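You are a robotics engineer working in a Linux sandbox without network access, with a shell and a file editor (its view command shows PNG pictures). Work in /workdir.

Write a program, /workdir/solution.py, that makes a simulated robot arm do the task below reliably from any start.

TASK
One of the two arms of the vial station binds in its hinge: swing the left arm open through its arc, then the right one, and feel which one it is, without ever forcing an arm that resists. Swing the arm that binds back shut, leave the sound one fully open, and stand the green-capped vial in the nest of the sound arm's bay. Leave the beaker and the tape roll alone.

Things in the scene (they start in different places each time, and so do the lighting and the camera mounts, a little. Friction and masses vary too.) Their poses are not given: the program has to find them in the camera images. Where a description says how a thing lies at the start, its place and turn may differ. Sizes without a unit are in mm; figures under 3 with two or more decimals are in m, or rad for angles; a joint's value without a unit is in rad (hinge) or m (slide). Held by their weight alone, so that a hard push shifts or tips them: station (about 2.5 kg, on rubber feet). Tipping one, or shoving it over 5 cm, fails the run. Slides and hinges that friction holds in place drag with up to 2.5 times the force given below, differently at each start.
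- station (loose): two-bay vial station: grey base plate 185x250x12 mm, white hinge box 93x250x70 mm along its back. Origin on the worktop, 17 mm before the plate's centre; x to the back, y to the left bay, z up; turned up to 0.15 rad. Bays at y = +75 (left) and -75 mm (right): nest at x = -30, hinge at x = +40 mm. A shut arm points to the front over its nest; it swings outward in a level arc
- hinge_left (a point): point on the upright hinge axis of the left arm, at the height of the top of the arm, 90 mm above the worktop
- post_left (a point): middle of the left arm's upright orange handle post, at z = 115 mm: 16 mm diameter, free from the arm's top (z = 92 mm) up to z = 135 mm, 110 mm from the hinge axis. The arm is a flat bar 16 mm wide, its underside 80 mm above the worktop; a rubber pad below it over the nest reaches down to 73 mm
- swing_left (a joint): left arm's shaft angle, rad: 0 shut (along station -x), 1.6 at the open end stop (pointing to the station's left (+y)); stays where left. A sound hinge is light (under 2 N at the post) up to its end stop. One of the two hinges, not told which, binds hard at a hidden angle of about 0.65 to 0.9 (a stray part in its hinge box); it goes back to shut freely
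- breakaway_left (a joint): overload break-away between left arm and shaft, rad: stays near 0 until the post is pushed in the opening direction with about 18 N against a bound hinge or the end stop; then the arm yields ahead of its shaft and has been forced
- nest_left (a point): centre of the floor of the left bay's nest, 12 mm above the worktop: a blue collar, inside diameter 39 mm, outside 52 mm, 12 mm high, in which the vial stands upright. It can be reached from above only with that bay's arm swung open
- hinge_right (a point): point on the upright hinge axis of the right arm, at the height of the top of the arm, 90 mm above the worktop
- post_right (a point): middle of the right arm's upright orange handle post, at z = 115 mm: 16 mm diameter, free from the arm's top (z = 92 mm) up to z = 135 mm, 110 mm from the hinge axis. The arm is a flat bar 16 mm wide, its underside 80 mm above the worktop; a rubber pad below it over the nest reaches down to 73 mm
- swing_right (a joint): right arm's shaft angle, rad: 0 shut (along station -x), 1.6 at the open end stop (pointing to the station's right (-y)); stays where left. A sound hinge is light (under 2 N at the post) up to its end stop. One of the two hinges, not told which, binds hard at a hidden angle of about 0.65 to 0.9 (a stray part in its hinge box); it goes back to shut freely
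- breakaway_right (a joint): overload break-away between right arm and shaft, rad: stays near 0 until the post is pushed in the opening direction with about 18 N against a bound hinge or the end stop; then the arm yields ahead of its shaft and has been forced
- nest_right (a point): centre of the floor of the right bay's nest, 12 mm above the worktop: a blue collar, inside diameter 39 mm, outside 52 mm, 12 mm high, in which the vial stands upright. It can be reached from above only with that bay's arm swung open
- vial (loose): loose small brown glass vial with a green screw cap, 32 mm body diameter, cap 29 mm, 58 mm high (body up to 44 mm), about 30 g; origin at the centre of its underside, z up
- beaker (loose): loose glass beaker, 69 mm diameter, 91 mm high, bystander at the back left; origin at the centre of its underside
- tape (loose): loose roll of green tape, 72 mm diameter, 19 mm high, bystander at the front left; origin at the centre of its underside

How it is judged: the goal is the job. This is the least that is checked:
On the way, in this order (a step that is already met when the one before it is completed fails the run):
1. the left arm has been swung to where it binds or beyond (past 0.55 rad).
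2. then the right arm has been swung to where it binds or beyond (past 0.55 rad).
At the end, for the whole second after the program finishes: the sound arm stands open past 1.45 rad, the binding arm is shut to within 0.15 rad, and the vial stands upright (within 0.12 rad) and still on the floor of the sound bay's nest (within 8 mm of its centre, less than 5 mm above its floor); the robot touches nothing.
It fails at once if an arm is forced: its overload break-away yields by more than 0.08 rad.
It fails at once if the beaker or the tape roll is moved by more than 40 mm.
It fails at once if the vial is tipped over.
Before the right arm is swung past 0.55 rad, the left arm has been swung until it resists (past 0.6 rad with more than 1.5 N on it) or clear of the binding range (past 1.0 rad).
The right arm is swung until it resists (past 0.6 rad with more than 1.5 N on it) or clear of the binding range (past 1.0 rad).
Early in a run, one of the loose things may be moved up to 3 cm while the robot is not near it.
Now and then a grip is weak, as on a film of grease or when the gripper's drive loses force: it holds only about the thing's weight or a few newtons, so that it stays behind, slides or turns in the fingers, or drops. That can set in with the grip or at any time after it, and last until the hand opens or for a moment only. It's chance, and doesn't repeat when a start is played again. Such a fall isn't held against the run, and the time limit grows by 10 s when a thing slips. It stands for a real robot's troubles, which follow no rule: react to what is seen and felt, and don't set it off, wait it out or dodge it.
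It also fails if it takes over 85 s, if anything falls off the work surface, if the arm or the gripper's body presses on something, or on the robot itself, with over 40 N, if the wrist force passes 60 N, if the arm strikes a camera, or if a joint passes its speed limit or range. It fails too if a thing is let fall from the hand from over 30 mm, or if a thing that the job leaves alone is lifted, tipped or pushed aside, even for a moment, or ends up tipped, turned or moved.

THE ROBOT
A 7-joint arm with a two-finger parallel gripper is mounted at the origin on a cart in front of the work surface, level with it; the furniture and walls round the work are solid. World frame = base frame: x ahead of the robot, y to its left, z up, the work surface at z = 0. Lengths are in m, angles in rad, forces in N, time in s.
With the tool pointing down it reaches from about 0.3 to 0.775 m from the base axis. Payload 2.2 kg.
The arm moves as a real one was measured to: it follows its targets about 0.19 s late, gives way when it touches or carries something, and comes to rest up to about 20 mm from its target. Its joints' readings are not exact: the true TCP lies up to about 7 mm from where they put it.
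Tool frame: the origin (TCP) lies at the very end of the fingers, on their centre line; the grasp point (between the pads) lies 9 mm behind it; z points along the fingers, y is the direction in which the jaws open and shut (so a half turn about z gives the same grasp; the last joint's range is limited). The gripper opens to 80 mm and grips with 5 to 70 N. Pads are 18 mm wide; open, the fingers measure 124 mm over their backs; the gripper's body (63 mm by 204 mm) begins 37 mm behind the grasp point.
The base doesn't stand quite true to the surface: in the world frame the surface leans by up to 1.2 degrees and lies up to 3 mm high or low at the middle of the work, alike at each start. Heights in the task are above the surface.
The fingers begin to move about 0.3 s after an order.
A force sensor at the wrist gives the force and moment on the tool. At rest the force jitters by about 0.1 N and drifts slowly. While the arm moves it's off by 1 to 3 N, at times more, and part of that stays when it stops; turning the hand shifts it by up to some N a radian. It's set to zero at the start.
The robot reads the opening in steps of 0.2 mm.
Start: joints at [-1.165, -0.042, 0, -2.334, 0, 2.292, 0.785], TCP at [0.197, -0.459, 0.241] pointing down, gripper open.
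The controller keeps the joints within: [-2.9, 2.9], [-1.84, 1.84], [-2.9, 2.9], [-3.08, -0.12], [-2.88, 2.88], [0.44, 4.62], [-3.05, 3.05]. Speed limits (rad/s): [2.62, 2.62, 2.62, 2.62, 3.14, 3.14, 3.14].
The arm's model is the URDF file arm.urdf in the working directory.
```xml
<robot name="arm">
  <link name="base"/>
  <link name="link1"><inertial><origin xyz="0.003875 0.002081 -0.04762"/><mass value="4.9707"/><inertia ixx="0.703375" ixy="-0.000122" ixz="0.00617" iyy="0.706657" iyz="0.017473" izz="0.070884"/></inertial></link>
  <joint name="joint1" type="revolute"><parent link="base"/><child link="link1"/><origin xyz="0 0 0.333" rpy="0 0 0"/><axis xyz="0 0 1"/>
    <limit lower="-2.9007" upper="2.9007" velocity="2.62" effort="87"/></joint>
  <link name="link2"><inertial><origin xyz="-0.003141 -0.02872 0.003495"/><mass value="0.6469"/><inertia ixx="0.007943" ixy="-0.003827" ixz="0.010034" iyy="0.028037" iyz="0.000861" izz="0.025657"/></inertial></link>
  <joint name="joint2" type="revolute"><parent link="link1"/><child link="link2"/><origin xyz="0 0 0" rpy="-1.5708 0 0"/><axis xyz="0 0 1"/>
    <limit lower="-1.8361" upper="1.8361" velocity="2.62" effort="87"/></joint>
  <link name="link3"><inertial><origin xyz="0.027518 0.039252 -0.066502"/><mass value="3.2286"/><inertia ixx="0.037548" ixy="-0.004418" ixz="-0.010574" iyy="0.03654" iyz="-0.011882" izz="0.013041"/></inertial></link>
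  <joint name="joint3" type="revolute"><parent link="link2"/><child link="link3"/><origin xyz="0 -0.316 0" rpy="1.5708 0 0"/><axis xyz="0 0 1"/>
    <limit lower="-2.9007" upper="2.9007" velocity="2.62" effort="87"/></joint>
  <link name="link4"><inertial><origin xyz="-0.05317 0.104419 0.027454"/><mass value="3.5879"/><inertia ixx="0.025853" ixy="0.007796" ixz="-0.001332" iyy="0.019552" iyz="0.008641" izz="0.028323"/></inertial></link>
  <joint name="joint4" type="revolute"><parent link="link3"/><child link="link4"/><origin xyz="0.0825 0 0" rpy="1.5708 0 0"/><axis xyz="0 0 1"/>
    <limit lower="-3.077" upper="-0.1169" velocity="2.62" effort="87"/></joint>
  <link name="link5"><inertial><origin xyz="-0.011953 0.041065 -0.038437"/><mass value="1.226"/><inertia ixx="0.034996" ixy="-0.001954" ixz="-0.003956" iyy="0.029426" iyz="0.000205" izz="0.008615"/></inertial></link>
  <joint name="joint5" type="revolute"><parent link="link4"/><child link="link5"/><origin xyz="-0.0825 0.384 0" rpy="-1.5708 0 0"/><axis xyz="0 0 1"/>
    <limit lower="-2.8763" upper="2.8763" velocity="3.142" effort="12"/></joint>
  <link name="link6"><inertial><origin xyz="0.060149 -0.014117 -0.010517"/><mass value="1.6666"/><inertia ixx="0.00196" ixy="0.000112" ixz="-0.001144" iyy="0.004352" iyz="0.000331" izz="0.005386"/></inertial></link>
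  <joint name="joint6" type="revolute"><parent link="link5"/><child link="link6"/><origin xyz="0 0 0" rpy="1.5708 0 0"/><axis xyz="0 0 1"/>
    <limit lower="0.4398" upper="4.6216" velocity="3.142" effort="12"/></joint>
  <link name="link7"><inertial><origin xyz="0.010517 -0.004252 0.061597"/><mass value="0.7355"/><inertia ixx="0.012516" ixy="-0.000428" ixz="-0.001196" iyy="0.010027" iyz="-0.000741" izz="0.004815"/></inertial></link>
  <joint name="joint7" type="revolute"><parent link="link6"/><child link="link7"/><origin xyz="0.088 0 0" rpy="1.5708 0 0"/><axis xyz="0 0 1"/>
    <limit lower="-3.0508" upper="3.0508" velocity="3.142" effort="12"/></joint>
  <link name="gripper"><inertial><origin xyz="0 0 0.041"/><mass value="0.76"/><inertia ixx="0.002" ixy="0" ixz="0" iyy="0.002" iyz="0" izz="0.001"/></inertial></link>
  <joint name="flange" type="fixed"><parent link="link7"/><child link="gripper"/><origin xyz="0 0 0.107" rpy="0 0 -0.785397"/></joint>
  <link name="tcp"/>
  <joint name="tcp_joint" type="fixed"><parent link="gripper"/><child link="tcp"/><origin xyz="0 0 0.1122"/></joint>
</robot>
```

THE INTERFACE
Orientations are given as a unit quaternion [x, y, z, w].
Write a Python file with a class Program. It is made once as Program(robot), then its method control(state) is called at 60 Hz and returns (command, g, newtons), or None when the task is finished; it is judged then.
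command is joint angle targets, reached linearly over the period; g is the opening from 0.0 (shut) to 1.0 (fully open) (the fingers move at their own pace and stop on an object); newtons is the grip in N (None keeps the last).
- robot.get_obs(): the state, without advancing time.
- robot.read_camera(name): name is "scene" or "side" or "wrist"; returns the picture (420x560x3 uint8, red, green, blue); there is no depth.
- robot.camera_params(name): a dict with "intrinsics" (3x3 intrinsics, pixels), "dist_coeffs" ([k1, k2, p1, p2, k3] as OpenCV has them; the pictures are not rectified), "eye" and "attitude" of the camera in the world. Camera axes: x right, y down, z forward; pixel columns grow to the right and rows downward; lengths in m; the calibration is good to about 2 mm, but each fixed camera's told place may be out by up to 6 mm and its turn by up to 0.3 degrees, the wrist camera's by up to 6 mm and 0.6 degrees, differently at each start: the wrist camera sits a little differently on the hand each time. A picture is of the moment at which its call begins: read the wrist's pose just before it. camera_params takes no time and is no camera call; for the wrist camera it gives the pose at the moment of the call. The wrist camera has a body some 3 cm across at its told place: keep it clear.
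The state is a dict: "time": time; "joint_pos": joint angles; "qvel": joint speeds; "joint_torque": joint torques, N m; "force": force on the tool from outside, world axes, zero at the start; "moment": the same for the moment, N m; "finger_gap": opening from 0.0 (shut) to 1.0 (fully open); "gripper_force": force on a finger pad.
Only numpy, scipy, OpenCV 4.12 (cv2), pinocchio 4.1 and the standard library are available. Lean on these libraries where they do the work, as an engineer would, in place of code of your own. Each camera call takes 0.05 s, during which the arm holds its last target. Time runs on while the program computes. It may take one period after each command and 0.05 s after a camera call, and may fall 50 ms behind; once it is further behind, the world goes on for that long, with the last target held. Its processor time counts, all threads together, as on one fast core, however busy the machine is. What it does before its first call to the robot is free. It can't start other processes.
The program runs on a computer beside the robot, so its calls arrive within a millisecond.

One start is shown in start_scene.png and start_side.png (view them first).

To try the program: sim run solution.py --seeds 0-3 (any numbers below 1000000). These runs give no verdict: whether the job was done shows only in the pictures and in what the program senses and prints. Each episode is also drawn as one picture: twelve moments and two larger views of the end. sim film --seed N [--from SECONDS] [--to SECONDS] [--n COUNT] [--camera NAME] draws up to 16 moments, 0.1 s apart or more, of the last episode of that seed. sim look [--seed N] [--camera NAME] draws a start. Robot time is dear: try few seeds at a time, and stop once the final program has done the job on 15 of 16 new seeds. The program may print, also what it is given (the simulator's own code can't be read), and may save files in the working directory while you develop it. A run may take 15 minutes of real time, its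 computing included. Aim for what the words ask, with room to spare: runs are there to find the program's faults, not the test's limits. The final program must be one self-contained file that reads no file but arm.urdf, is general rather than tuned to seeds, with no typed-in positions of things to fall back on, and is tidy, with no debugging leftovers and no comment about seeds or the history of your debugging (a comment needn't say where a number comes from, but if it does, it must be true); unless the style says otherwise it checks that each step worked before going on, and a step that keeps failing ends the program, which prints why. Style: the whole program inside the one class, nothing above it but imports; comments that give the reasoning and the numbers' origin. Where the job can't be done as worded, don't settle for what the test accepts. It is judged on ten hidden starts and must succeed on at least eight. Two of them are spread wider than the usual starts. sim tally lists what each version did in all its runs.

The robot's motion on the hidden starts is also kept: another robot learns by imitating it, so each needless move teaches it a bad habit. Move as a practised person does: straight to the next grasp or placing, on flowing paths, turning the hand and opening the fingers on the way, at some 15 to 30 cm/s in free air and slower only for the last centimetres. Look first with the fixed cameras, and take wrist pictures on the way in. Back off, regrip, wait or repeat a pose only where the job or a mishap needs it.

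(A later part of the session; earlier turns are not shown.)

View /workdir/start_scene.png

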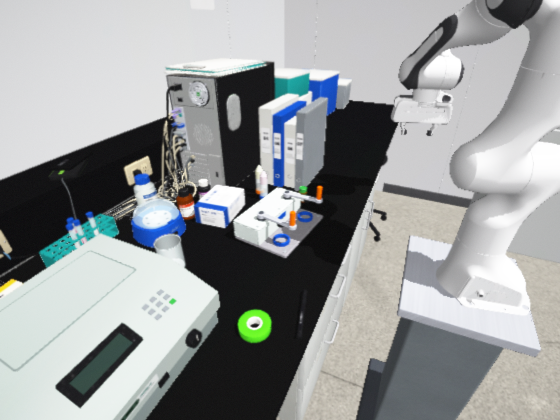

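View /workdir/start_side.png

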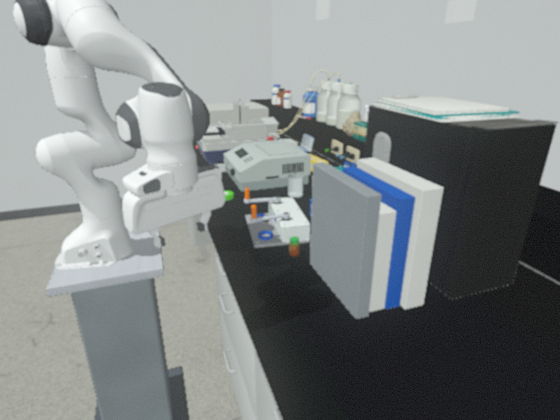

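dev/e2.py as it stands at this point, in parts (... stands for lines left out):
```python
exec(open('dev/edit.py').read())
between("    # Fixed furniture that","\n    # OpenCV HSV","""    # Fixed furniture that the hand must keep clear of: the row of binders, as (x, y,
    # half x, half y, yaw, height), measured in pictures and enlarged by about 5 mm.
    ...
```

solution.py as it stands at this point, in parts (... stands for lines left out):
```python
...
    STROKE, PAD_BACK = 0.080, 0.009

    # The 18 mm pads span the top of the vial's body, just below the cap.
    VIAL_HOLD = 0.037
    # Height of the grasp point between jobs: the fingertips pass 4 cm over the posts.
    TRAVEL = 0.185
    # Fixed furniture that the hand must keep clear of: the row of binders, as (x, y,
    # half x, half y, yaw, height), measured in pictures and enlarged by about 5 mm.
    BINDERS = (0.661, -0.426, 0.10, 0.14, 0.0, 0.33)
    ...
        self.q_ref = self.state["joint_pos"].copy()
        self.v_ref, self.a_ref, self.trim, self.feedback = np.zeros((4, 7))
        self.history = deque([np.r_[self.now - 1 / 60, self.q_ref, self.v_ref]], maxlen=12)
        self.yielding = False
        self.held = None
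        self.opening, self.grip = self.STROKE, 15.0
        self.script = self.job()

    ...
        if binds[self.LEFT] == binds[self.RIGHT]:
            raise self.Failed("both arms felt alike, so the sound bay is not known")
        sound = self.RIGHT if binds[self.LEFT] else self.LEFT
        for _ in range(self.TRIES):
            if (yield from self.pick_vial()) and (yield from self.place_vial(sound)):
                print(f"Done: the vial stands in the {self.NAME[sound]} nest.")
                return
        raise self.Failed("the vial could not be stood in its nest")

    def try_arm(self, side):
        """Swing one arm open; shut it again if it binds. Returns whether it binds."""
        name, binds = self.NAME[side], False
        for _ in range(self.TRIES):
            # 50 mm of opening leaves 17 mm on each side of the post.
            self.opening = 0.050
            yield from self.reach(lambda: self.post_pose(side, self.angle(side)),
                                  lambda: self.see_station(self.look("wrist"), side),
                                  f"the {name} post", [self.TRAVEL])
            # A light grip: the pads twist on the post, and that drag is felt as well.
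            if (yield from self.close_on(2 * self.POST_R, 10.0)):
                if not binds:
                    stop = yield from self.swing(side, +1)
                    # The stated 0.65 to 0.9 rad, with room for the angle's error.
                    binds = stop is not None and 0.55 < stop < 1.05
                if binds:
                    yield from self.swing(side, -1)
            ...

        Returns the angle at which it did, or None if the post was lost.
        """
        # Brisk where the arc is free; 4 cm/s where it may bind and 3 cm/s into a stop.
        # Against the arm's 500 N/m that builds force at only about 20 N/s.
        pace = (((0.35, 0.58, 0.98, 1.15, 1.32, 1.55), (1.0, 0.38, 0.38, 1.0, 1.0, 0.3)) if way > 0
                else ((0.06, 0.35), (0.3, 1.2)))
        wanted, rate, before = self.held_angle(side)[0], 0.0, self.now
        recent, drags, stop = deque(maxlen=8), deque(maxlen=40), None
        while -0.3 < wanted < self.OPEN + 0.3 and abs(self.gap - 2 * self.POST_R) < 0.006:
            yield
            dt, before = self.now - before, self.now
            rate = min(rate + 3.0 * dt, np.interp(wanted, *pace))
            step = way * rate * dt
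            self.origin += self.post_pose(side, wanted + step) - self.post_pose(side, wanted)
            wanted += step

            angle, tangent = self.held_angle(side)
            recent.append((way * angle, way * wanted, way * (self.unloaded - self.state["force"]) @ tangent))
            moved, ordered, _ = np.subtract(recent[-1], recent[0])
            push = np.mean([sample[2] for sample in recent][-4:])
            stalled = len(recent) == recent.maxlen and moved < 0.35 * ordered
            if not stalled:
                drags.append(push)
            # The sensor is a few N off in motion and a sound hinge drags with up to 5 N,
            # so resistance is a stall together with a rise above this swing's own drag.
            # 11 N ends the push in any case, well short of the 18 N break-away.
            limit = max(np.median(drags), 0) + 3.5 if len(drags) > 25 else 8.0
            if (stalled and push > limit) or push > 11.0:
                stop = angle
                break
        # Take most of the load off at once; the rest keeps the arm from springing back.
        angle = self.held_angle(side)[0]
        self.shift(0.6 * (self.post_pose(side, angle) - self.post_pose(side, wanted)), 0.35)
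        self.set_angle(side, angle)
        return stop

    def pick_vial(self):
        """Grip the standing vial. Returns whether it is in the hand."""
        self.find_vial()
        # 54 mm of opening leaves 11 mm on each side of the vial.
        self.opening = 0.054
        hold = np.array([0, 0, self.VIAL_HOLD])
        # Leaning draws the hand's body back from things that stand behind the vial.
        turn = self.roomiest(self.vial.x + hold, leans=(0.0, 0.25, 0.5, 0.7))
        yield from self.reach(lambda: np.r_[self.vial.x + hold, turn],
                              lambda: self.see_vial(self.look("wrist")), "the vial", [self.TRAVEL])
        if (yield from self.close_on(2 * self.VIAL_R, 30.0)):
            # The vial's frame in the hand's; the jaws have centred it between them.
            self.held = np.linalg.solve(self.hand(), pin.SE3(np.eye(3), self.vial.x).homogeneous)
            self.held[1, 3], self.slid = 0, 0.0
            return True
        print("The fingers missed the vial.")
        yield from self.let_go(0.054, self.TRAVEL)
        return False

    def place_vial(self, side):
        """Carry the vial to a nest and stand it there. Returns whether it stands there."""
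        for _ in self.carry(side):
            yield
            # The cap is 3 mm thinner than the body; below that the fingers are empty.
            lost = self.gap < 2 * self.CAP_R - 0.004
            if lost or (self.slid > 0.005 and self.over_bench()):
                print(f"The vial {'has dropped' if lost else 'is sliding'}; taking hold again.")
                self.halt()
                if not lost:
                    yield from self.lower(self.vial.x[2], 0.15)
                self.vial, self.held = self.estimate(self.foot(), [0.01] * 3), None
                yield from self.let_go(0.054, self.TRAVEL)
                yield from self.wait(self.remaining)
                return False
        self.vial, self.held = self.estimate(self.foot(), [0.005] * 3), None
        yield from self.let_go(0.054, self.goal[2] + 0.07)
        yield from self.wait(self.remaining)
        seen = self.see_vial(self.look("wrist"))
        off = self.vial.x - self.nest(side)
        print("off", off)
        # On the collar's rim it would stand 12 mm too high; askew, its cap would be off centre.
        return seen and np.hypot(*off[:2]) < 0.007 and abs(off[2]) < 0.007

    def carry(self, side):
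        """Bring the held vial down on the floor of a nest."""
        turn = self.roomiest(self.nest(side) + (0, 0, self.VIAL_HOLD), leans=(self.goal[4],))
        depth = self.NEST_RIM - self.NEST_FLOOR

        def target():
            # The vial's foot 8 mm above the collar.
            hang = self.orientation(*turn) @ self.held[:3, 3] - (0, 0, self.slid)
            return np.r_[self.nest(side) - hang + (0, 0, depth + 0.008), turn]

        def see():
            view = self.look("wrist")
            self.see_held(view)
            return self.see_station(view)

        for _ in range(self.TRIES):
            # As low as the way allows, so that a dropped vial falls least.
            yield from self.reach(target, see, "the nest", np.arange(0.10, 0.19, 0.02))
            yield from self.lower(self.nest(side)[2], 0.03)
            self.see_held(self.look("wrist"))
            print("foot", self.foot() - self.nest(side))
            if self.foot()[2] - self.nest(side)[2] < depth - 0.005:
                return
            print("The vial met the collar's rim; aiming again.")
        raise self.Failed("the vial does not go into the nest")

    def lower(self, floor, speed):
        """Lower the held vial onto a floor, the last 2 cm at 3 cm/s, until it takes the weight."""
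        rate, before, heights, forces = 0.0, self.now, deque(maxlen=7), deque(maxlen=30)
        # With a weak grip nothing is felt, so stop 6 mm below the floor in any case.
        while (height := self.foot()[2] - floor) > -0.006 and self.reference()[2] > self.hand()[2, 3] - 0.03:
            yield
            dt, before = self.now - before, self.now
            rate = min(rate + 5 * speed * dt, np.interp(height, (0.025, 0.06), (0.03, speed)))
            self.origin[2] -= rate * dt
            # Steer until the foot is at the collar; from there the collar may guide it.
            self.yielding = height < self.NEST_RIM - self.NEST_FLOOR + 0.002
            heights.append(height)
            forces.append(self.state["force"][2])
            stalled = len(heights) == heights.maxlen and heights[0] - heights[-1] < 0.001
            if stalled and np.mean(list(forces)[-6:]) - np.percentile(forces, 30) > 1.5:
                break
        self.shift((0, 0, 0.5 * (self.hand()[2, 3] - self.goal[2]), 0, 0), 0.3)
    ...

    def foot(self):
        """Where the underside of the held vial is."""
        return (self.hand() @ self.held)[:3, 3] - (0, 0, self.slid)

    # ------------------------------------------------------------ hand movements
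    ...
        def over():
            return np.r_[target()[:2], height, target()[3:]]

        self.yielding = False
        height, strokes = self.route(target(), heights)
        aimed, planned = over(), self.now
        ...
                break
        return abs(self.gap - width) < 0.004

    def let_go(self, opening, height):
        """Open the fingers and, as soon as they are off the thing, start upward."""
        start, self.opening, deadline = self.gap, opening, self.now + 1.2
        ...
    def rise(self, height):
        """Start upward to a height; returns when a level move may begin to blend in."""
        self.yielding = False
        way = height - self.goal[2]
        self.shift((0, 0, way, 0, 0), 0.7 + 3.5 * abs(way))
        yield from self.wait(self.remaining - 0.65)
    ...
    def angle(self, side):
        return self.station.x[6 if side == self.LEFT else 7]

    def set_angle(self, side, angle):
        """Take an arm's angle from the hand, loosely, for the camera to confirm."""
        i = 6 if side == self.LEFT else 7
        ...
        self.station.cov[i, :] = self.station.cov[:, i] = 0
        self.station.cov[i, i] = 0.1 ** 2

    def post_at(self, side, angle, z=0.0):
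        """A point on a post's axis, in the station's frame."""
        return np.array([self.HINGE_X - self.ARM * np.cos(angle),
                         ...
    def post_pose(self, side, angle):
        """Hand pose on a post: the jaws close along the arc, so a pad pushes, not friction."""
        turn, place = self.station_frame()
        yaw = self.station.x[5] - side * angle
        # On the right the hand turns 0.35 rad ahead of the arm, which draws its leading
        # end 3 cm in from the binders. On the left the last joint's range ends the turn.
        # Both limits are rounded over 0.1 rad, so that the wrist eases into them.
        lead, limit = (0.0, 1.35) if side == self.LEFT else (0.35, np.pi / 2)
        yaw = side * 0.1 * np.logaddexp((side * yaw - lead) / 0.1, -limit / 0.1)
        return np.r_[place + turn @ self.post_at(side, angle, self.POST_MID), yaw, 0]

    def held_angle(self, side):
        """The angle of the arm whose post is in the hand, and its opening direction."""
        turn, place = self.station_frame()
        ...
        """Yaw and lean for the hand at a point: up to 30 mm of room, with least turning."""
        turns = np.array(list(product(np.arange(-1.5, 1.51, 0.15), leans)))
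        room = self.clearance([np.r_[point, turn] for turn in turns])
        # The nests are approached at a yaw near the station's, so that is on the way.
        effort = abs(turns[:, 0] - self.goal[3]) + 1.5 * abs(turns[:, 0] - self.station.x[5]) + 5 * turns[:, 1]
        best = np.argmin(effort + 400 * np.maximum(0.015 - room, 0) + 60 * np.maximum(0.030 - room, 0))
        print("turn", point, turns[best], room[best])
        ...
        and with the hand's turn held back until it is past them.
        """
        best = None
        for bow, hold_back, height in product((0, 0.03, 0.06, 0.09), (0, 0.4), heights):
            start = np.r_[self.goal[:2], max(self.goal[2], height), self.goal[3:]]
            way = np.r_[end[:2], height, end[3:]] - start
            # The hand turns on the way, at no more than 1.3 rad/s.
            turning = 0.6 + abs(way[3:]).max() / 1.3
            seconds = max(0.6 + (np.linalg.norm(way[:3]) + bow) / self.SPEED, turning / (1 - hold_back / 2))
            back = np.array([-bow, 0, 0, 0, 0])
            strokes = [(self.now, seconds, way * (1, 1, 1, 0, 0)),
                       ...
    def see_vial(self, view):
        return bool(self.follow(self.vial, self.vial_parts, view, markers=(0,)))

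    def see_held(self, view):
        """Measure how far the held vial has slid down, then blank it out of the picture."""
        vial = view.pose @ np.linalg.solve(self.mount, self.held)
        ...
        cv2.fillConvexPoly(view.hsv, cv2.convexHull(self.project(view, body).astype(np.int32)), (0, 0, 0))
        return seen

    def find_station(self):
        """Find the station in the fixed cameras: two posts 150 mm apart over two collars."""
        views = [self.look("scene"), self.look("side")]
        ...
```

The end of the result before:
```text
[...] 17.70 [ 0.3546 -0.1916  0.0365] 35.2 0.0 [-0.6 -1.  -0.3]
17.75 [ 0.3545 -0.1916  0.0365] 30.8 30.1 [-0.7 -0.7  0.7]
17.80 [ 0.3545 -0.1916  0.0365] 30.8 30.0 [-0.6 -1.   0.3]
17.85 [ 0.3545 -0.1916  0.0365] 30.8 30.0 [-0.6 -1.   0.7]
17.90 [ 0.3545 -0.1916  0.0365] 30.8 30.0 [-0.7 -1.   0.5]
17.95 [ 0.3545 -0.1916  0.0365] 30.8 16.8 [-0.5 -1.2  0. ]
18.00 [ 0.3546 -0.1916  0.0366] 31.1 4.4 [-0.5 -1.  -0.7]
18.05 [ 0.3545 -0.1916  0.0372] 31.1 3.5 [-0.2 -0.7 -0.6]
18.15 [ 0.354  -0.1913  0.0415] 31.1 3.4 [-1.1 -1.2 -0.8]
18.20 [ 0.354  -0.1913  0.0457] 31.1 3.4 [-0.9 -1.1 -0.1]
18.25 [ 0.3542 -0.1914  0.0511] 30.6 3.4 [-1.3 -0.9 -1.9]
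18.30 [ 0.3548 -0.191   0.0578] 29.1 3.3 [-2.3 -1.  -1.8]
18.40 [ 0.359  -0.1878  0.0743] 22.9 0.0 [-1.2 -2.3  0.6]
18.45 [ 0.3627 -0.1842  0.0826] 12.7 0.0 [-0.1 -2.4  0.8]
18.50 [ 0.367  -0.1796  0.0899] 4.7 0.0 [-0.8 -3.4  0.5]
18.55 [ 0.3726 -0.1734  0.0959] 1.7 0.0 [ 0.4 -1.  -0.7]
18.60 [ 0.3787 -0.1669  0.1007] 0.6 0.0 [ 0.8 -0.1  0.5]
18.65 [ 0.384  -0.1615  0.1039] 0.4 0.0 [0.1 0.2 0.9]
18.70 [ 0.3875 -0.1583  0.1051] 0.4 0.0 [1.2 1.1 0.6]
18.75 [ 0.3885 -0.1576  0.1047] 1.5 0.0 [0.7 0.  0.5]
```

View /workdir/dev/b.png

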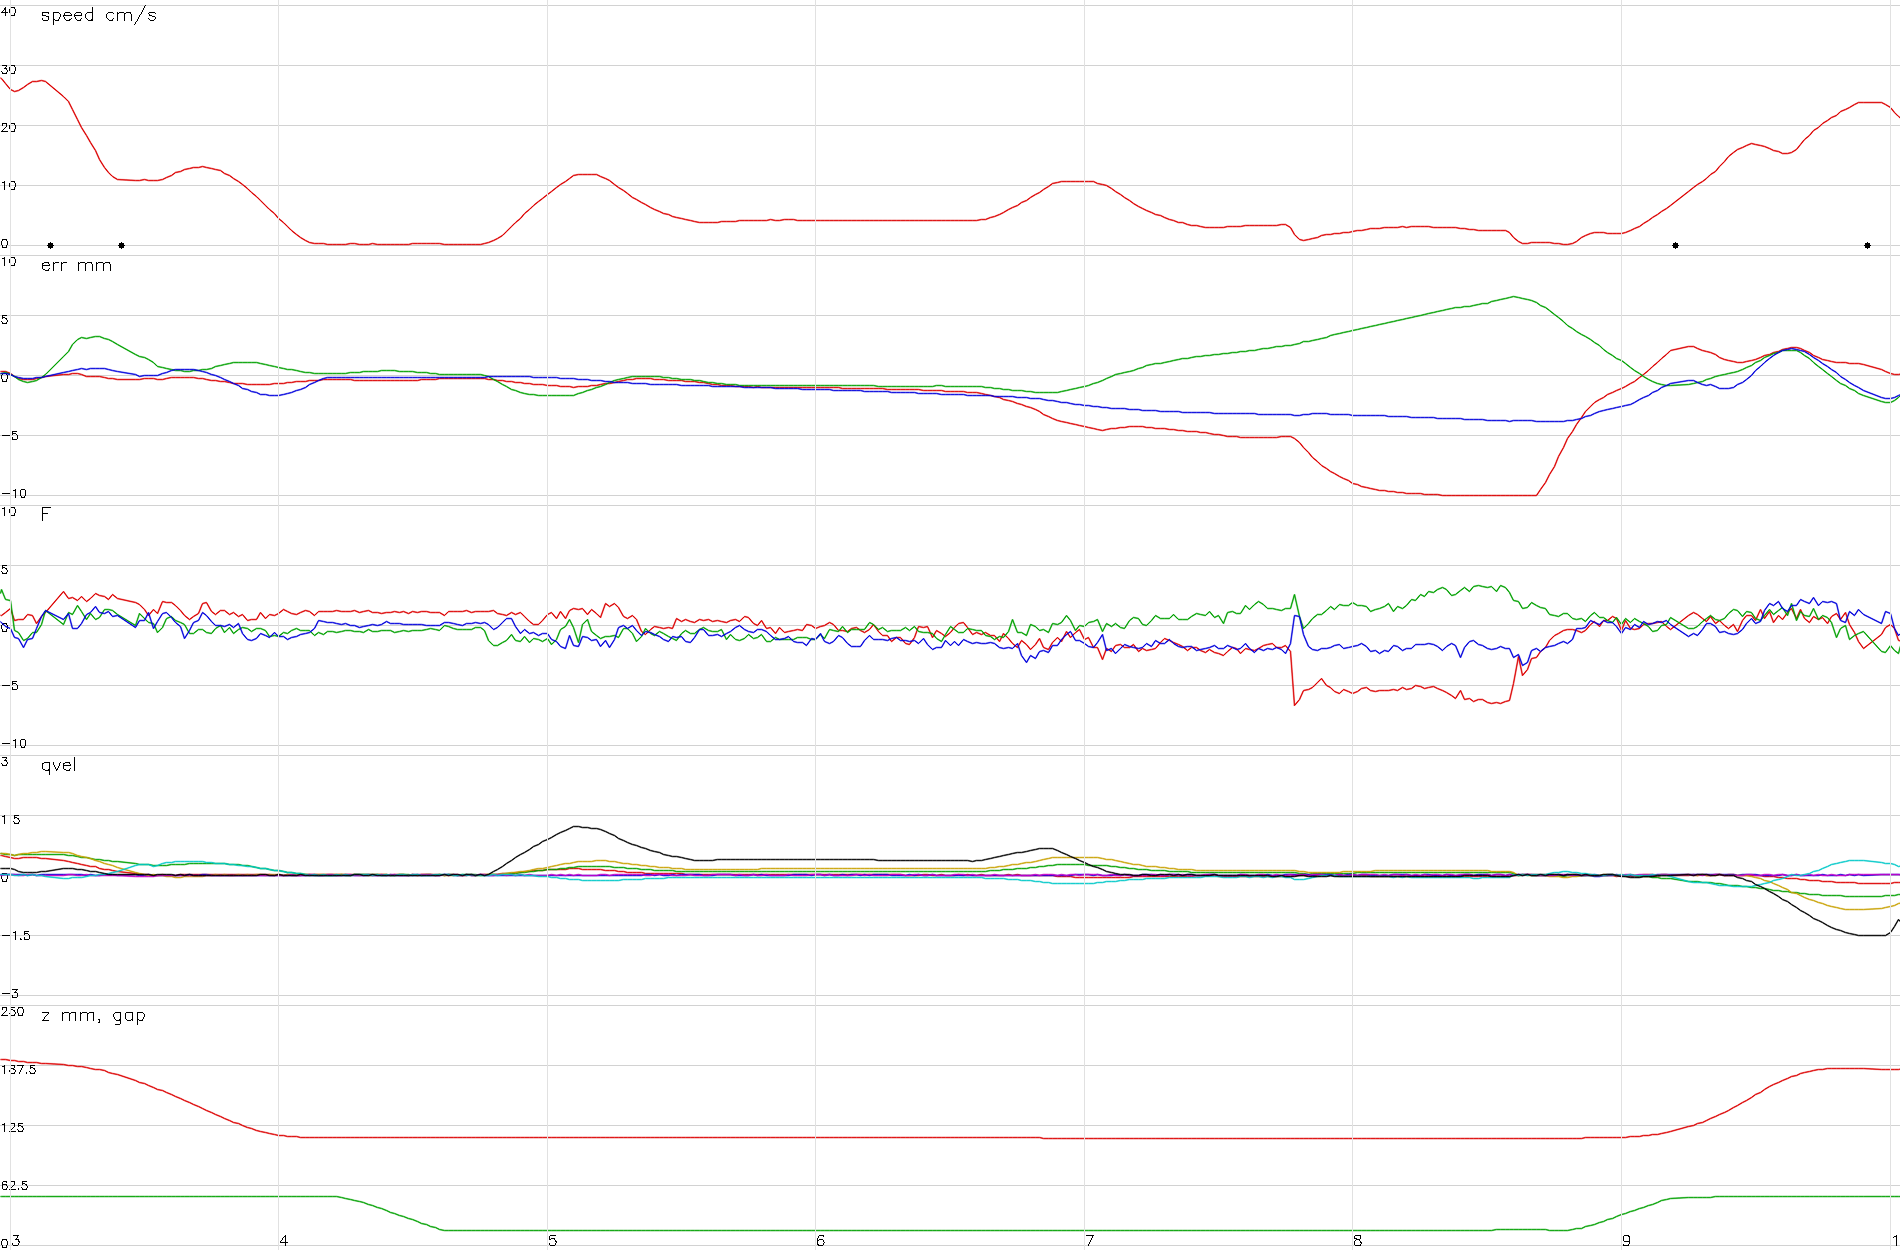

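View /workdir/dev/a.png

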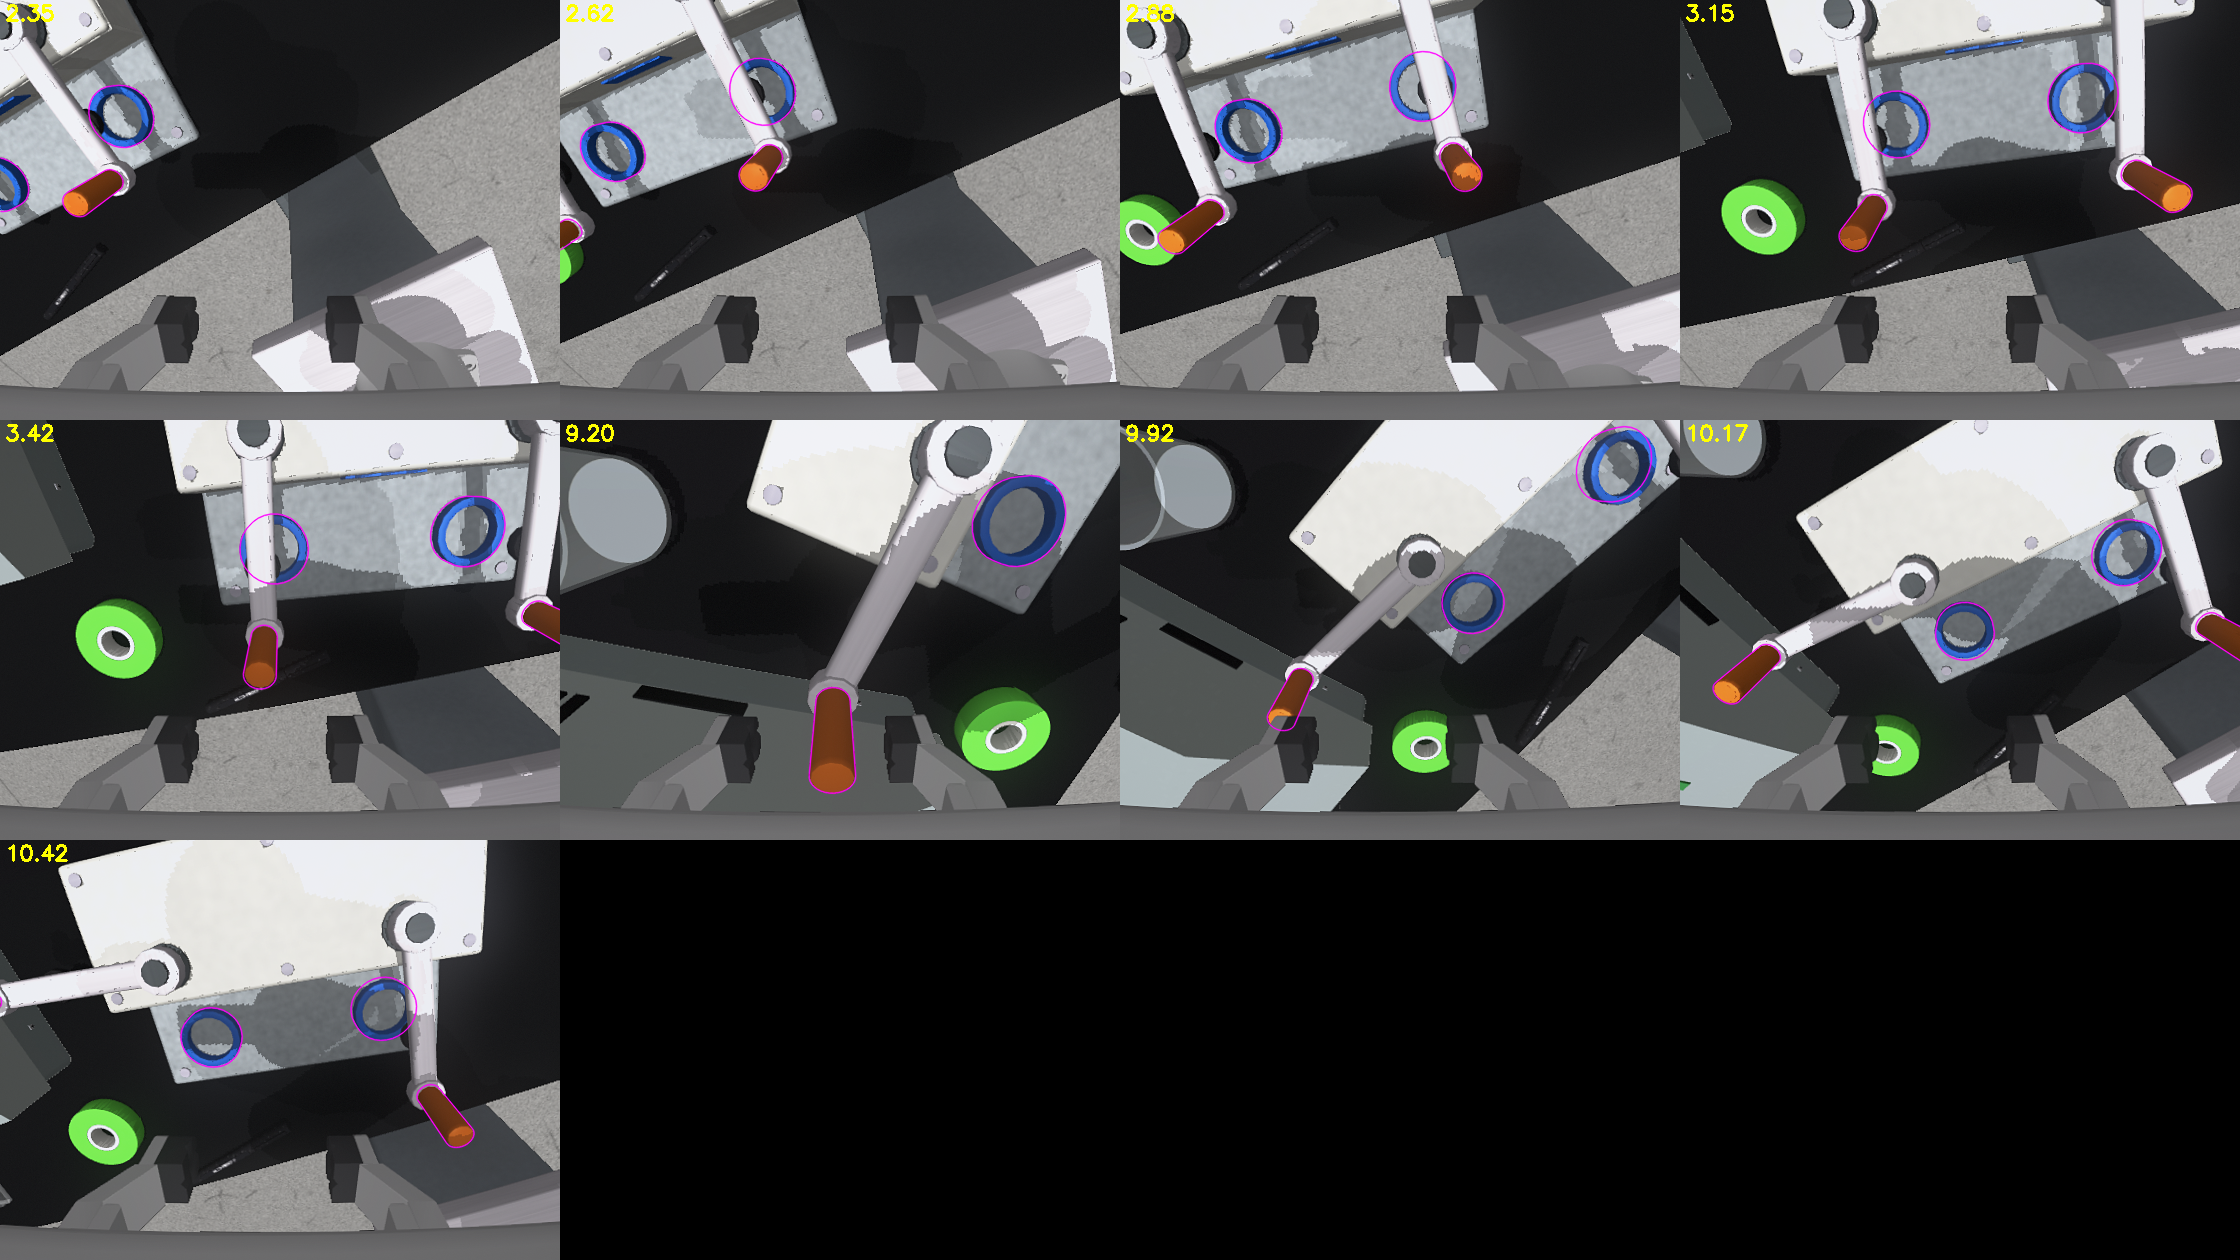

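```bash
cd /workdir; cat > dev/e3.py <<'E'
exec(open('dev/edit.py').read())
between("        for _ in range(self.TRIES):\n            if (yield from self.pick","    def try_arm",'''        for _ in range(self.TRIES):
            if self.held is None:
                yield from self.pick_vial()
            if self.held is not None and (yield from self.place_vial(sound)):
                print(f"Done: the vial stands in the {self.NAME[sound]} nest.")
                return
        raise self.Failed("the vial could not be stood in its nest")

''')
rep("        self.held = None\n        self.opening, self.grip","        self.vial = self.held = None\n        self.opening, self.grip")
between("        # Brisk where the arc","    def pick_vial",'''        # Brisk where the arc is free; 4 cm/s where it may bind and 3 cm/s into a stop.
        # Against the arm's 500 N/m that builds force at only about 20 N/s.
        pace = (((0.35, 0.58, 0.98, 1.15, 1.32, 1.55), (1.0, 0.38, 0.38, 1.0, 1.0, 0.27)) if way > 0
                else ((0.06, 0.35), (0.27, 1.2)))
        wanted, rate, before = self.held_angle(side)[0], 0.0, self.now
        samples, stop = deque(maxlen=36), None
        while -0.2 < wanted < self.OPEN + 0.2 and abs(self.gap - 2 * self.POST_R) < 0.006:
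            yield
            dt, before = self.now - before, self.now
            rate = min(rate + 3.0 * dt, np.interp(wanted, *pace))
            step = way * rate * dt
            self.origin += self.post_pose(side, wanted + step) - self.post_pose(side, wanted)
            wanted += step

            angle, tangent = self.held_angle(side)
            samples.append((way * angle, way * wanted, way * (self.unloaded - self.state["force"]) @ tangent))
            if self.resists(np.array(samples), self.may_bind(angle) or angle > 1.45 if way > 0 else angle < 0.15):
                stop = angle
                break
        # Take most of the load off at once; the rest keeps the arm from springing back.
        angle = self.held_angle(side)[0]
        self.shift(0.6 * (self.post_pose(side, angle) - self.post_pose(side, wanted)), 0.35)
        self.note_swing(side, angle)
        return stop

    @staticmethod
    def may_bind(angle):
        """The stated 0.65 to 0.9 rad, with room for the angle's error."""
        return 0.55 < angle < 1.05

    @staticmethod
    def resists(samples, expected):
        """Whether the latest (angle, wanted angle, push) samples show the arm resisting.

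        The sensor is a few N off in motion, so the push is compared with the drag just
        before. A full stall can't be waited for: 5.5 N on an open arm was seen to turn
        the whole station. So a 2 N rise counts if the hand is held back at the same time.
        """
        push = samples[-5:, 2].mean()
        if expected and len(samples) >= 8:
            moved, ordered, _ = samples[-1] - samples[-8]
            # Just after the start there is no history; a sound hinge drags with under 2 N.
            rise = push - (np.median(samples[:-8, 2]) if len(samples) > 24 else 2.0)
            if rise > 4.0 or (rise > 2.0 and moved < 0.6 * ordered):
                return True
        # Half the break-away's 18 N ends the push wherever it is met.
        return push > 9.0

''')
rep("""                    # The stated 0.65 to 0.9 rad, with room for the angle's error.
                    binds = stop is not None and 0.55 < stop < 1.05""","""                    binds = stop is not None and self.may_bind(stop)""")
between("    def set_angle","    def post_at",'''    def note_swing(self, side, angle):
        """Take an arm's angle from the hand, loosely, for the camera to confirm."""
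        i = 6 if side == self.LEFT else 7
        self.station.x[i] = angle
        self.station.cov[i, :] = self.station.cov[:, i] = 0
        self.station.cov[i, i] = 0.1 ** 2
        # The push may also have nudged the loose station.
        self.station.cov += np.diag(np.square([0.002, 0.002, 0, 0, 0, 0.015, 0, 0]))

''')
between("        yaw = self.station.x[5] - side * angle","        return np.r_[place + turn @ self.post_at",'''        # On the right the hand turns 0.35 rad ahead of the arm, which draws its leading
        # end 3 cm in from the binders. On the left the last joint's range ends the turn.
        lead, limit = (0.0, 1.35) if side == self.LEFT else (0.35, np.pi / 2)
        # Once the turn ends the pads twist on the post, which feels like drag. So the
        # station's own yaw must not bring that end forward into the binding range.
        swung = angle + lead + min(-side * self.station.x[5], 0)
        yaw = side * 0.05 * np.logaddexp(-swung / 0.05, -limit / 0.05)    # a rounded min()
''')
between("    def pick_vial","    def carry(self",'''    def pick_vial(self):
        """Go to the standing vial and grip it."""
        if self.vial is None:
            self.find_vial()
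        self.opening = self.VIAL_OPENING
        hold = np.array([0, 0, self.VIAL_HOLD])
        # Leaning draws the hand's body back from things that stand behind the vial.
        turn = self.roomiest(self.vial.x + hold, leans=(0.0, 0.25, 0.5, 0.7))
        yield from self.reach(lambda: np.r_[self.vial.x + hold, turn],
                              lambda: self.see_vial(self.look("wrist")), "the vial", [self.TRAVEL])
        yield from self.grip_vial()

    def grip_vial(self):
        """Shut the fingers on the vial; sets `held`, its frame in the hand's, if it is there."""
        if (yield from self.close_on(2 * self.VIAL_R, self.VIAL_GRIP)):
            self.held = np.linalg.solve(self.hand(), pin.SE3(np.eye(3), self.vial.x).homogeneous)
            # The jaws have centred it. A close look corrects the rest, and is the
            # baseline for any later sliding.
            self.held[1, 3] = 0
            self.see_held(self.look("wrist"), spread=0.002)
            self.slid = 0.0
        else:
            print("The fingers missed the vial.")
            yield from self.let_go(self.VIAL_OPENING, self.TRAVEL)
            self.vial = None

    def place_vial(self, side):
        """Carry the vial to a nest and stand it there. Returns whether it stands there."""
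        for _ in self.carry(side):
            yield
            if self.dropped():
                print("The vial has dropped.")
                self.halt()
                break
            weak = self.state["gripper_force"] < 0.3 * self.VIAL_GRIP or self.slid > 0.004
            # Over the station there is nowhere nearer to put it than the nest itself.
            if weak and self.over_bench():
                print("The grip has gone weak; setting the vial down to take hold again.")
                self.halt()
                yield from self.lower(self.vial.x[2], 0.15)
                if self.dropped():
                    break
                self.vial, self.held = self.estimate(self.foot(), [0.003] * 3), None
                yield from self.open_to(self.VIAL_OPENING)
                self.shift(np.r_[self.vial.x + (0, 0, self.VIAL_HOLD) - self.goal[:3], 0, 0], 0.5)
                yield from self.grip_vial()
                return False

        foot, self.held = self.foot(), None
        at_nest = np.linalg.norm((foot - self.nest(side))[:2]) < 0.02
        self.vial = self.estimate(self.nest(side) if at_nest else np.r_[foot[:2], self.vial.x[2]], [0.005] * 3)
        yield from self.let_go(self.VIAL_OPENING, max(self.goal[2], 0.12) if at_nest else self.TRAVEL)
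        yield from self.wait(self.remaining)
        if not self.see_vial(self.look("wrist")):
            self.vial = None
            return False
        # On the collar's rim it would stand 12 mm too high; askew, its cap would be off centre.
        off = self.vial.x - self.nest(side)
        print("off", off)
        return np.hypot(*off[:2]) < 0.007 and abs(off[2]) < 0.008

    def dropped(self):
        """Whether the fingers have shut to less than even the cap's width."""
        return self.gap < 2 * self.CAP_R - 0.004

''')
rep("    VIAL_HOLD = 0.037\n","    VIAL_HOLD = 0.037\n    # 11 mm of room on each side of the vial, and a grip far above its 0.3 N of weight.\n    VIAL_OPENING, VIAL_GRIP = 0.054, 30.0\n")
rep("self.held[:3, 3] - (0, 0, self.slid)\n","self.held[:3, 3]\n")
rep("(self.hand() @ self.held)[:3, 3] - (0, 0, self.slid)","(self.hand() @ self.held)[:3, 3]")
between("    def let_go(","    def rise(",'''    def open_to(self, opening):
        """Open the fingers; returns as soon as they are off the thing."""
        start, self.opening, deadline = self.gap, opening, self.now + 1.2
        while self.gap < min(start + 0.006, opening - 0.002) and self.now < deadline:
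            yield
        self.yielding = False

    def let_go(self, opening, height):
        yield from self.open_to(opening)
        yield from self.rise(height)

''')
rep("        self.yielding = False\n        way = height - self.goal[2]","        way = height - self.goal[2]")
between("    def see_held","    def find_station",'''    def see_held(self, view, spread=0.01):
        """Update where the vial sits in the hand, then blank it out of the picture."""
        frame = view.pose @ np.linalg.solve(self.mount, self.held)
        turn, foot = frame[:3, :3], frame[:3, 3]
        cap = self.vial_parts(np.zeros(3))[0][1]
        # It is free mainly to slide along its own axis.
        shift = self.estimate(np.zeros(3), [0.001, 0.001, spread])
        seen = self.refine(shift, lambda x: [("green", foot + (cap + x) @ turn.T)], [view], 0.015)
        self.held[:3, 3] += self.held[:3, :3] @ shift.x
        self.slid -= shift.x[2]
        if not seen or np.linalg.norm(shift.x) > 0.0005: print("held", bool(seen), shift.x)
        # Its brown glass would pass for a post.
        body = foot + self.cylinder(shift.x, self.VIAL_R + 0.002, -0.003, self.CAP_TOP) @ turn.T
        cv2.fillConvexPoly(view.hsv, cv2.convexHull(self.project(view, body).astype(np.int32)), (0, 0, 0))

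''')
rep("self.vial = self.held = None\n","self.vial = self.held = None\n        self.slid = 0.0\n")
rep('''        # The nests are approached at a yaw near the station's, so that is on the way.
        effort = abs(turns[:, 0] - self.goal[3]) + 1.5 * abs(turns[:, 0] - self.station.x[5]) + 5 * turns[:, 1]''',
'''        # The hand ends at about the station's yaw: share the turn out among the legs.
        effort = (turns[:, 0] - self.goal[3]) ** 2 + (turns[:, 0] - self.station.x[5]) ** 2 + 5 * turns[:, 1]''')
rep("turning / (1 - hold_back / 2)","turning / (1 - hold_back)")
rep("(0, 0.4), heights)","(0, 0.3), heights)")
rep('''        """Lower the held vial onto a floor, the last 2 cm at 3 cm/s, until it takes the weight."""''','''        """Lower the held vial until a floor takes its weight, touching down at 2 cm/s."""''')
rep("np.interp(height, (0.025, 0.06), (0.03, speed))","np.interp(height, (0.005, 0.02, 0.06), (0.02, 0.035, speed))")
rep("yield from self.lower(self.nest(side)[2], 0.03)","yield from self.lower(self.nest(side)[2], 0.035)")
rep("heights[0] - heights[-1] < 0.001","heights[0] - heights[-1] < 0.0008")
rep("        # With a weak grip nothing is felt, so stop 6 mm below the floor in any case.\n        while (height := self.foot()[2] - floor) > -0.006 and self.reference()[2] > self.hand()[2, 3] - 0.03:\n            yield\n",
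"        # With a weak grip nothing is felt, so stop 6 mm below the floor in any case.\n        while (height := self.foot()[2] - floor) > -0.006 and not self.dropped():\n            yield\n")
rep("            if stalled and np.mean(list(forces)[-6:]) - np.percentile(forces, 30) > 1.5:","            pressed = np.mean(list(forces)[-6:]) - np.percentile(forces, 30) > 1.5\n            # 15 mm of the arm's give is about 8 N, whatever the sensor says.\n            if stalled and (pressed or self.hand()[2, 3] - self.reference()[2] > 0.015):")
save()
E
python3 dev/e3.py; cat > dev/go.sh <<'E'
cd /workdir; cat solution.py dev/tail.py $2 > dev/logged.py; sim run dev/logged.py --seeds $1 | grep -v "drawn\|printed:\|mount \[" | sed 's/np.float64//g; s/\(0\.[0-9]\{4\}\)[0-9]*/\1/g; s/(forces smoothed.*limit)//'
E
bash dev/go.sh 4-11
```

```text
seed 4: ran (26.07 s, 0.07 s of it while the program computed)
  peaks : {'wrist_N': 5.94, 'joint_speed': 0.57}
    station [ 0.4999  0.1546  0.0005 -0.0009  0.0013 -0.1228  0.0755  0.0768] 7
    route (0, 0, 0.185, (0.0410))
      t=7.9 swing 1 1 1.6130699483131934
    The left arm is sound; left at 1.63 rad.
    route (0, 0, 0.185, (0.0437))
      t=13.1 swing -1 1 0.7800
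      t=14.7 swing -1 -1 -0.0164
    The right arm binds; left at 0.00 rad.
    vial [ 0.4716 -0.2687 -0.0013] 2
    turn [ 0.4716 -0.2687  0.0357] [0.3 0. ] 0.0177
    route (0, 0, 0.185, (0.0177))
    held True [ 0.0004  0.0008 -0.0012]
    turn [0.4846 0.2325 0.0466] [-0.15  0.  ] 0.0229
    route (0, 0, (0.1600), (0.0156))
    held True [-0.0003 -0.0001 -0.0005]
    held True [0.0003 0.0001 0.0005]
    foot [ 0.0005  0.0004 -0.0005]
    off [ 0.0014 -0.0004 -0.0012]
    Done: the vial stands in the left nest.
    tag 1799217614719
seed 5: ran (22.3 s)
  peaks : {'wrist_N': 6.67, 'joint_speed': 0.61}
    station [ 0.5052  0.0026  0.0048 -0.0006  0.0004 -0.0633  0.0687  0.0442] 7
    route (0, 0, 0.185, (0.0360))
      t=5.7 swing 1 1 0.7834
      t=7.2 swing 1 -1 0.0164
    The left arm binds; left at 0.00 rad.
    route (0, 0, 0.185, (0.0368))
      t=13.4 swing -1 1 1.6027478145610483
    The right arm is sound; left at 1.64 rad.
    vial [ 0.357  -0.1954 -0.005 ] 2
    turn [ 0.357  -0.1954  0.032 ] [0.75 0.  ] 0.0871
    route (0, 0, 0.185, (0.0333))
    held True [0.0009 0.0017 0.0018]
    turn [ 0.4728 -0.0837  0.0448] [-0.  0.] 0.0232
    route (0, 0, (0.1), (0.0341))
    foot [0.0008 0.0001 0.0014]
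    off [ 0.0015 -0.0021  0.0007]
    Done: the vial stands in the right nest.
    tag 1799217614761
seed 6: ran (22.58 s, 0.07 s of it while the program computed)
  peaks : {'wrist_N': 6.11, 'joint_speed': 0.56}
    station [ 0.5232  0.0475  0.0026 -0.0016  0.0005 -0.0336  0.124   0.025 ] 7
    route (0, 0, 0.185, (0.0384))
      t=5.8 swing 1 1 0.7843
      t=7.2 swing 1 -1 0.0085
    The left arm binds; left at -0.00 rad.
    route (0, 0, 0.185, (0.0378))
      t=13.6 swing -1 1 1.6003442347845354
    The right arm is sound; left at 1.64 rad.
    vial [ 0.4424 -0.2319 -0.0046] 2
    turn [ 0.4424 -0.2319  0.0324] [0.75 0.  ] 0.0291
    route (0.03, 0, 0.185, (0.0270))
    held True [ 0.001   0.0016 -0.0007]
    turn [ 0.4907 -0.038   0.0451] [-0.  0.] 0.0158
    route (0, 0, (0.1), (0.0329))
    foot [ 0.0004 -0.0006  0.0009]
    off [ 0.0008 -0.002   0.0004]
    Done: the vial stands in the right nest.
    tag 1799217614724
seed 7: ran (25.75 s)
  peaks : {'wrist_N': 6.47, 'joint_speed': 0.57}
    station [ 0.5625  0.1389 -0.0005 -0.0002  0.0016 -0.0647  0.0579  0.0495] 7
    route (0, 0, 0.185, (0.0421))
      t=7.9 swing 1 1 1.6143566957059303
    The left arm is sound; left at 1.63 rad.
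    route (0, 0, 0.185, (0.0423))
      t=13.1 swing -1 1 0.7478
      t=14.6 swing -1 -1 -0.0177
    The right arm binds; left at -0.00 rad.
    vial [ 0.4799 -0.2343 -0.0014] 2
    turn [ 0.4799 -0.2343  0.0356] [0.15 0.  ] 0.0354
    route (0, 0, 0.185, (0.0317))
    held True [ 0.0002  0.0007 -0.0005]
    turn [0.5484 0.2073 0.0457] [-0.  0.] 0.0162
    route (0, 0, (0.1800), (0.0117))
    foot [-0.      0.0003 -0.0018]
    off [-0.0003 -0.0006 -0.0031]
    Done: the vial stands in the left nest.
    tag 1799217614724
seed 8: ran (26.1 s)
  peaks : {'wrist_N': 7.48, 'joint_speed': 0.59}
    station [ 0.5372  0.146  -0.0018 -0.0015 -0.0003  0.0882  0.0388  0.0419] 8
    route (0, 0, 0.185, (0.0434))
      t=7.9 swing 1 1 1.6157693428587523
    The left arm is sound; left at 1.65 rad.
    route (0, 0, 0.185, (0.0417))
      t=13.2 swing -1 1 0.7557
      t=14.7 swing -1 -1 -0.0260
    The right arm binds; left at -0.00 rad.
    vial [ 0.4841 -0.2219 -0.0016] 2
    turn [ 0.4841 -0.2219  0.0354] [0.15 0.  ] 0.0312
    route (0, 0, 0.185, (0.0307))
    held True [-0.0012  0.0006 -0.0015]
    turn [0.5036 0.2182 0.045 ] [0.15 0.  ] 0.0156
    route (0.09, 0, (0.1800), (0.0194))
    held True [-0.0005 -0.      0.0012]
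    foot [-0.0006  0.0003 -0.0018]
    off [ 0.0006 -0.0006 -0.0026]
    Done: the vial stands in the left nest.
    tag 1799217712718
seed 9: ran (24.48 s, 0.05 s of it while the program computed)
  peaks : {'wrist_N': 6.33, 'joint_speed': 0.6}
    station [ 0.517   0.0651  0.0006 -0.0003  0.001   0.087   0.0427  0.0095] 8
    route (0, 0, 0.185, (0.0404))
      t=7.6 swing 1 1 1.6186345115363139
    The left arm is sound; left at 1.66 rad.
    route (0, 0, 0.185, (0.0392))
      t=13.0 swing -1 1 0.7743
      t=14.5 swing -1 -1 -0.0165
    The right arm binds; left at 0.00 rad.
    vial [ 0.5325 -0.1969 -0.0007] 1
    turn [ 0.5325 -0.1969  0.0363] [-0.45  0.  ] 0.0281
    route (0, 0, 0.185, (0.0311))
    held True [-0.0041  0.0021 -0.0044]
    turn [0.4905 0.1272 0.0457] [-0.  0.] 0.0152
    route (0, 0, (0.1600), (0.0246))
    held True [-0.0005  0.0003 -0.0004]
    held True [-0.0003  0.0001 -0.0004]
    held True [ 0.0004 -0.0002  0.0003]
    foot [ 0.0002  0.0003 -0.0001]
    off [ 0.0019 -0.0007 -0.0002]
    Done: the vial stands in the left nest.
    tag 1799217725170
seed 10: ran (25.12 s, 0.06 s of it while the program computed)
  peaks : {'wrist_N': 6.38, 'joint_speed': 0.59}
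    station [ 0.4955  0.1143  0.     -0.0006  0.0009 -0.0974  0.07    0.0846] 7
    route (0, 0, 0.185, (0.0413))
      t=7.8 swing 1 1 1.6121070014680263
    The left arm is sound; left at 1.63 rad.
    route (0, 0, 0.185, (0.0429))
      t=13.1 swing -1 1 0.7812
      t=14.6 swing -1 -1 -0.0131
    The right arm binds; left at -0.00 rad.
    vial [ 0.4519 -0.1815 -0.0003] 2
    turn [ 0.4519 -0.1815  0.0367] [-0.  0.] 0.0698
    route (0, 0, 0.185, (0.0383))
    held True [-0.0008  0.0002 -0.0005]
    turn [0.4794 0.1868 0.0474] [-0.15  0.  ] 0.0207
    route (0, 0, (0.1800), (0.0249))
    foot [ 0.0003  0.0005 -0.0013]
    off [ 0.0017  0.0001 -0.0021]
    Done: the vial stands in the left nest.
    tag 1799217735985
seed 11: ran (25.1 s, 0.05 s of it while the program computed)
  peaks : {'wrist_N': 6.28, 'joint_speed': 0.61}
    station [ 0.4836 -0.0306  0.0031 -0.002   0.003  -0.131   0.0807  0.0953] 7
    route (0, 0, 0.185, (0.0377))
      t=7.2 swing 1 1 1.6085792171633717
    The left arm is sound; left at 1.63 rad.
    route (0, 0, 0.185, (0.0383))
      t=12.6 swing -1 1 0.7691
      t=14.1 swing -1 -1 -0.0343
    The right arm binds; left at -0.00 rad.
    vial [ 0.3851 -0.3477  0.0002] 2
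    turn [ 0.3851 -0.3477  0.0372] [-0.  0.] 0.0713
    route (0, 0, 0.185, (0.0377))
    held True [-0.0018  0.0007 -0.0041]
    turn [0.471  0.0396 0.0466] [-0.15  0.  ] 0.0184
    route (0.09, 0, (0.1800), (0.0166))
    held True [ 0.0004 -0.      0.0004]
    foot [ 0.0006  0.0014 -0.0005]
    off [ 0.0004 -0.0001 -0.0012]
    Done: the vial stands in the left nest.
    tag 1799217744394
8 run
```

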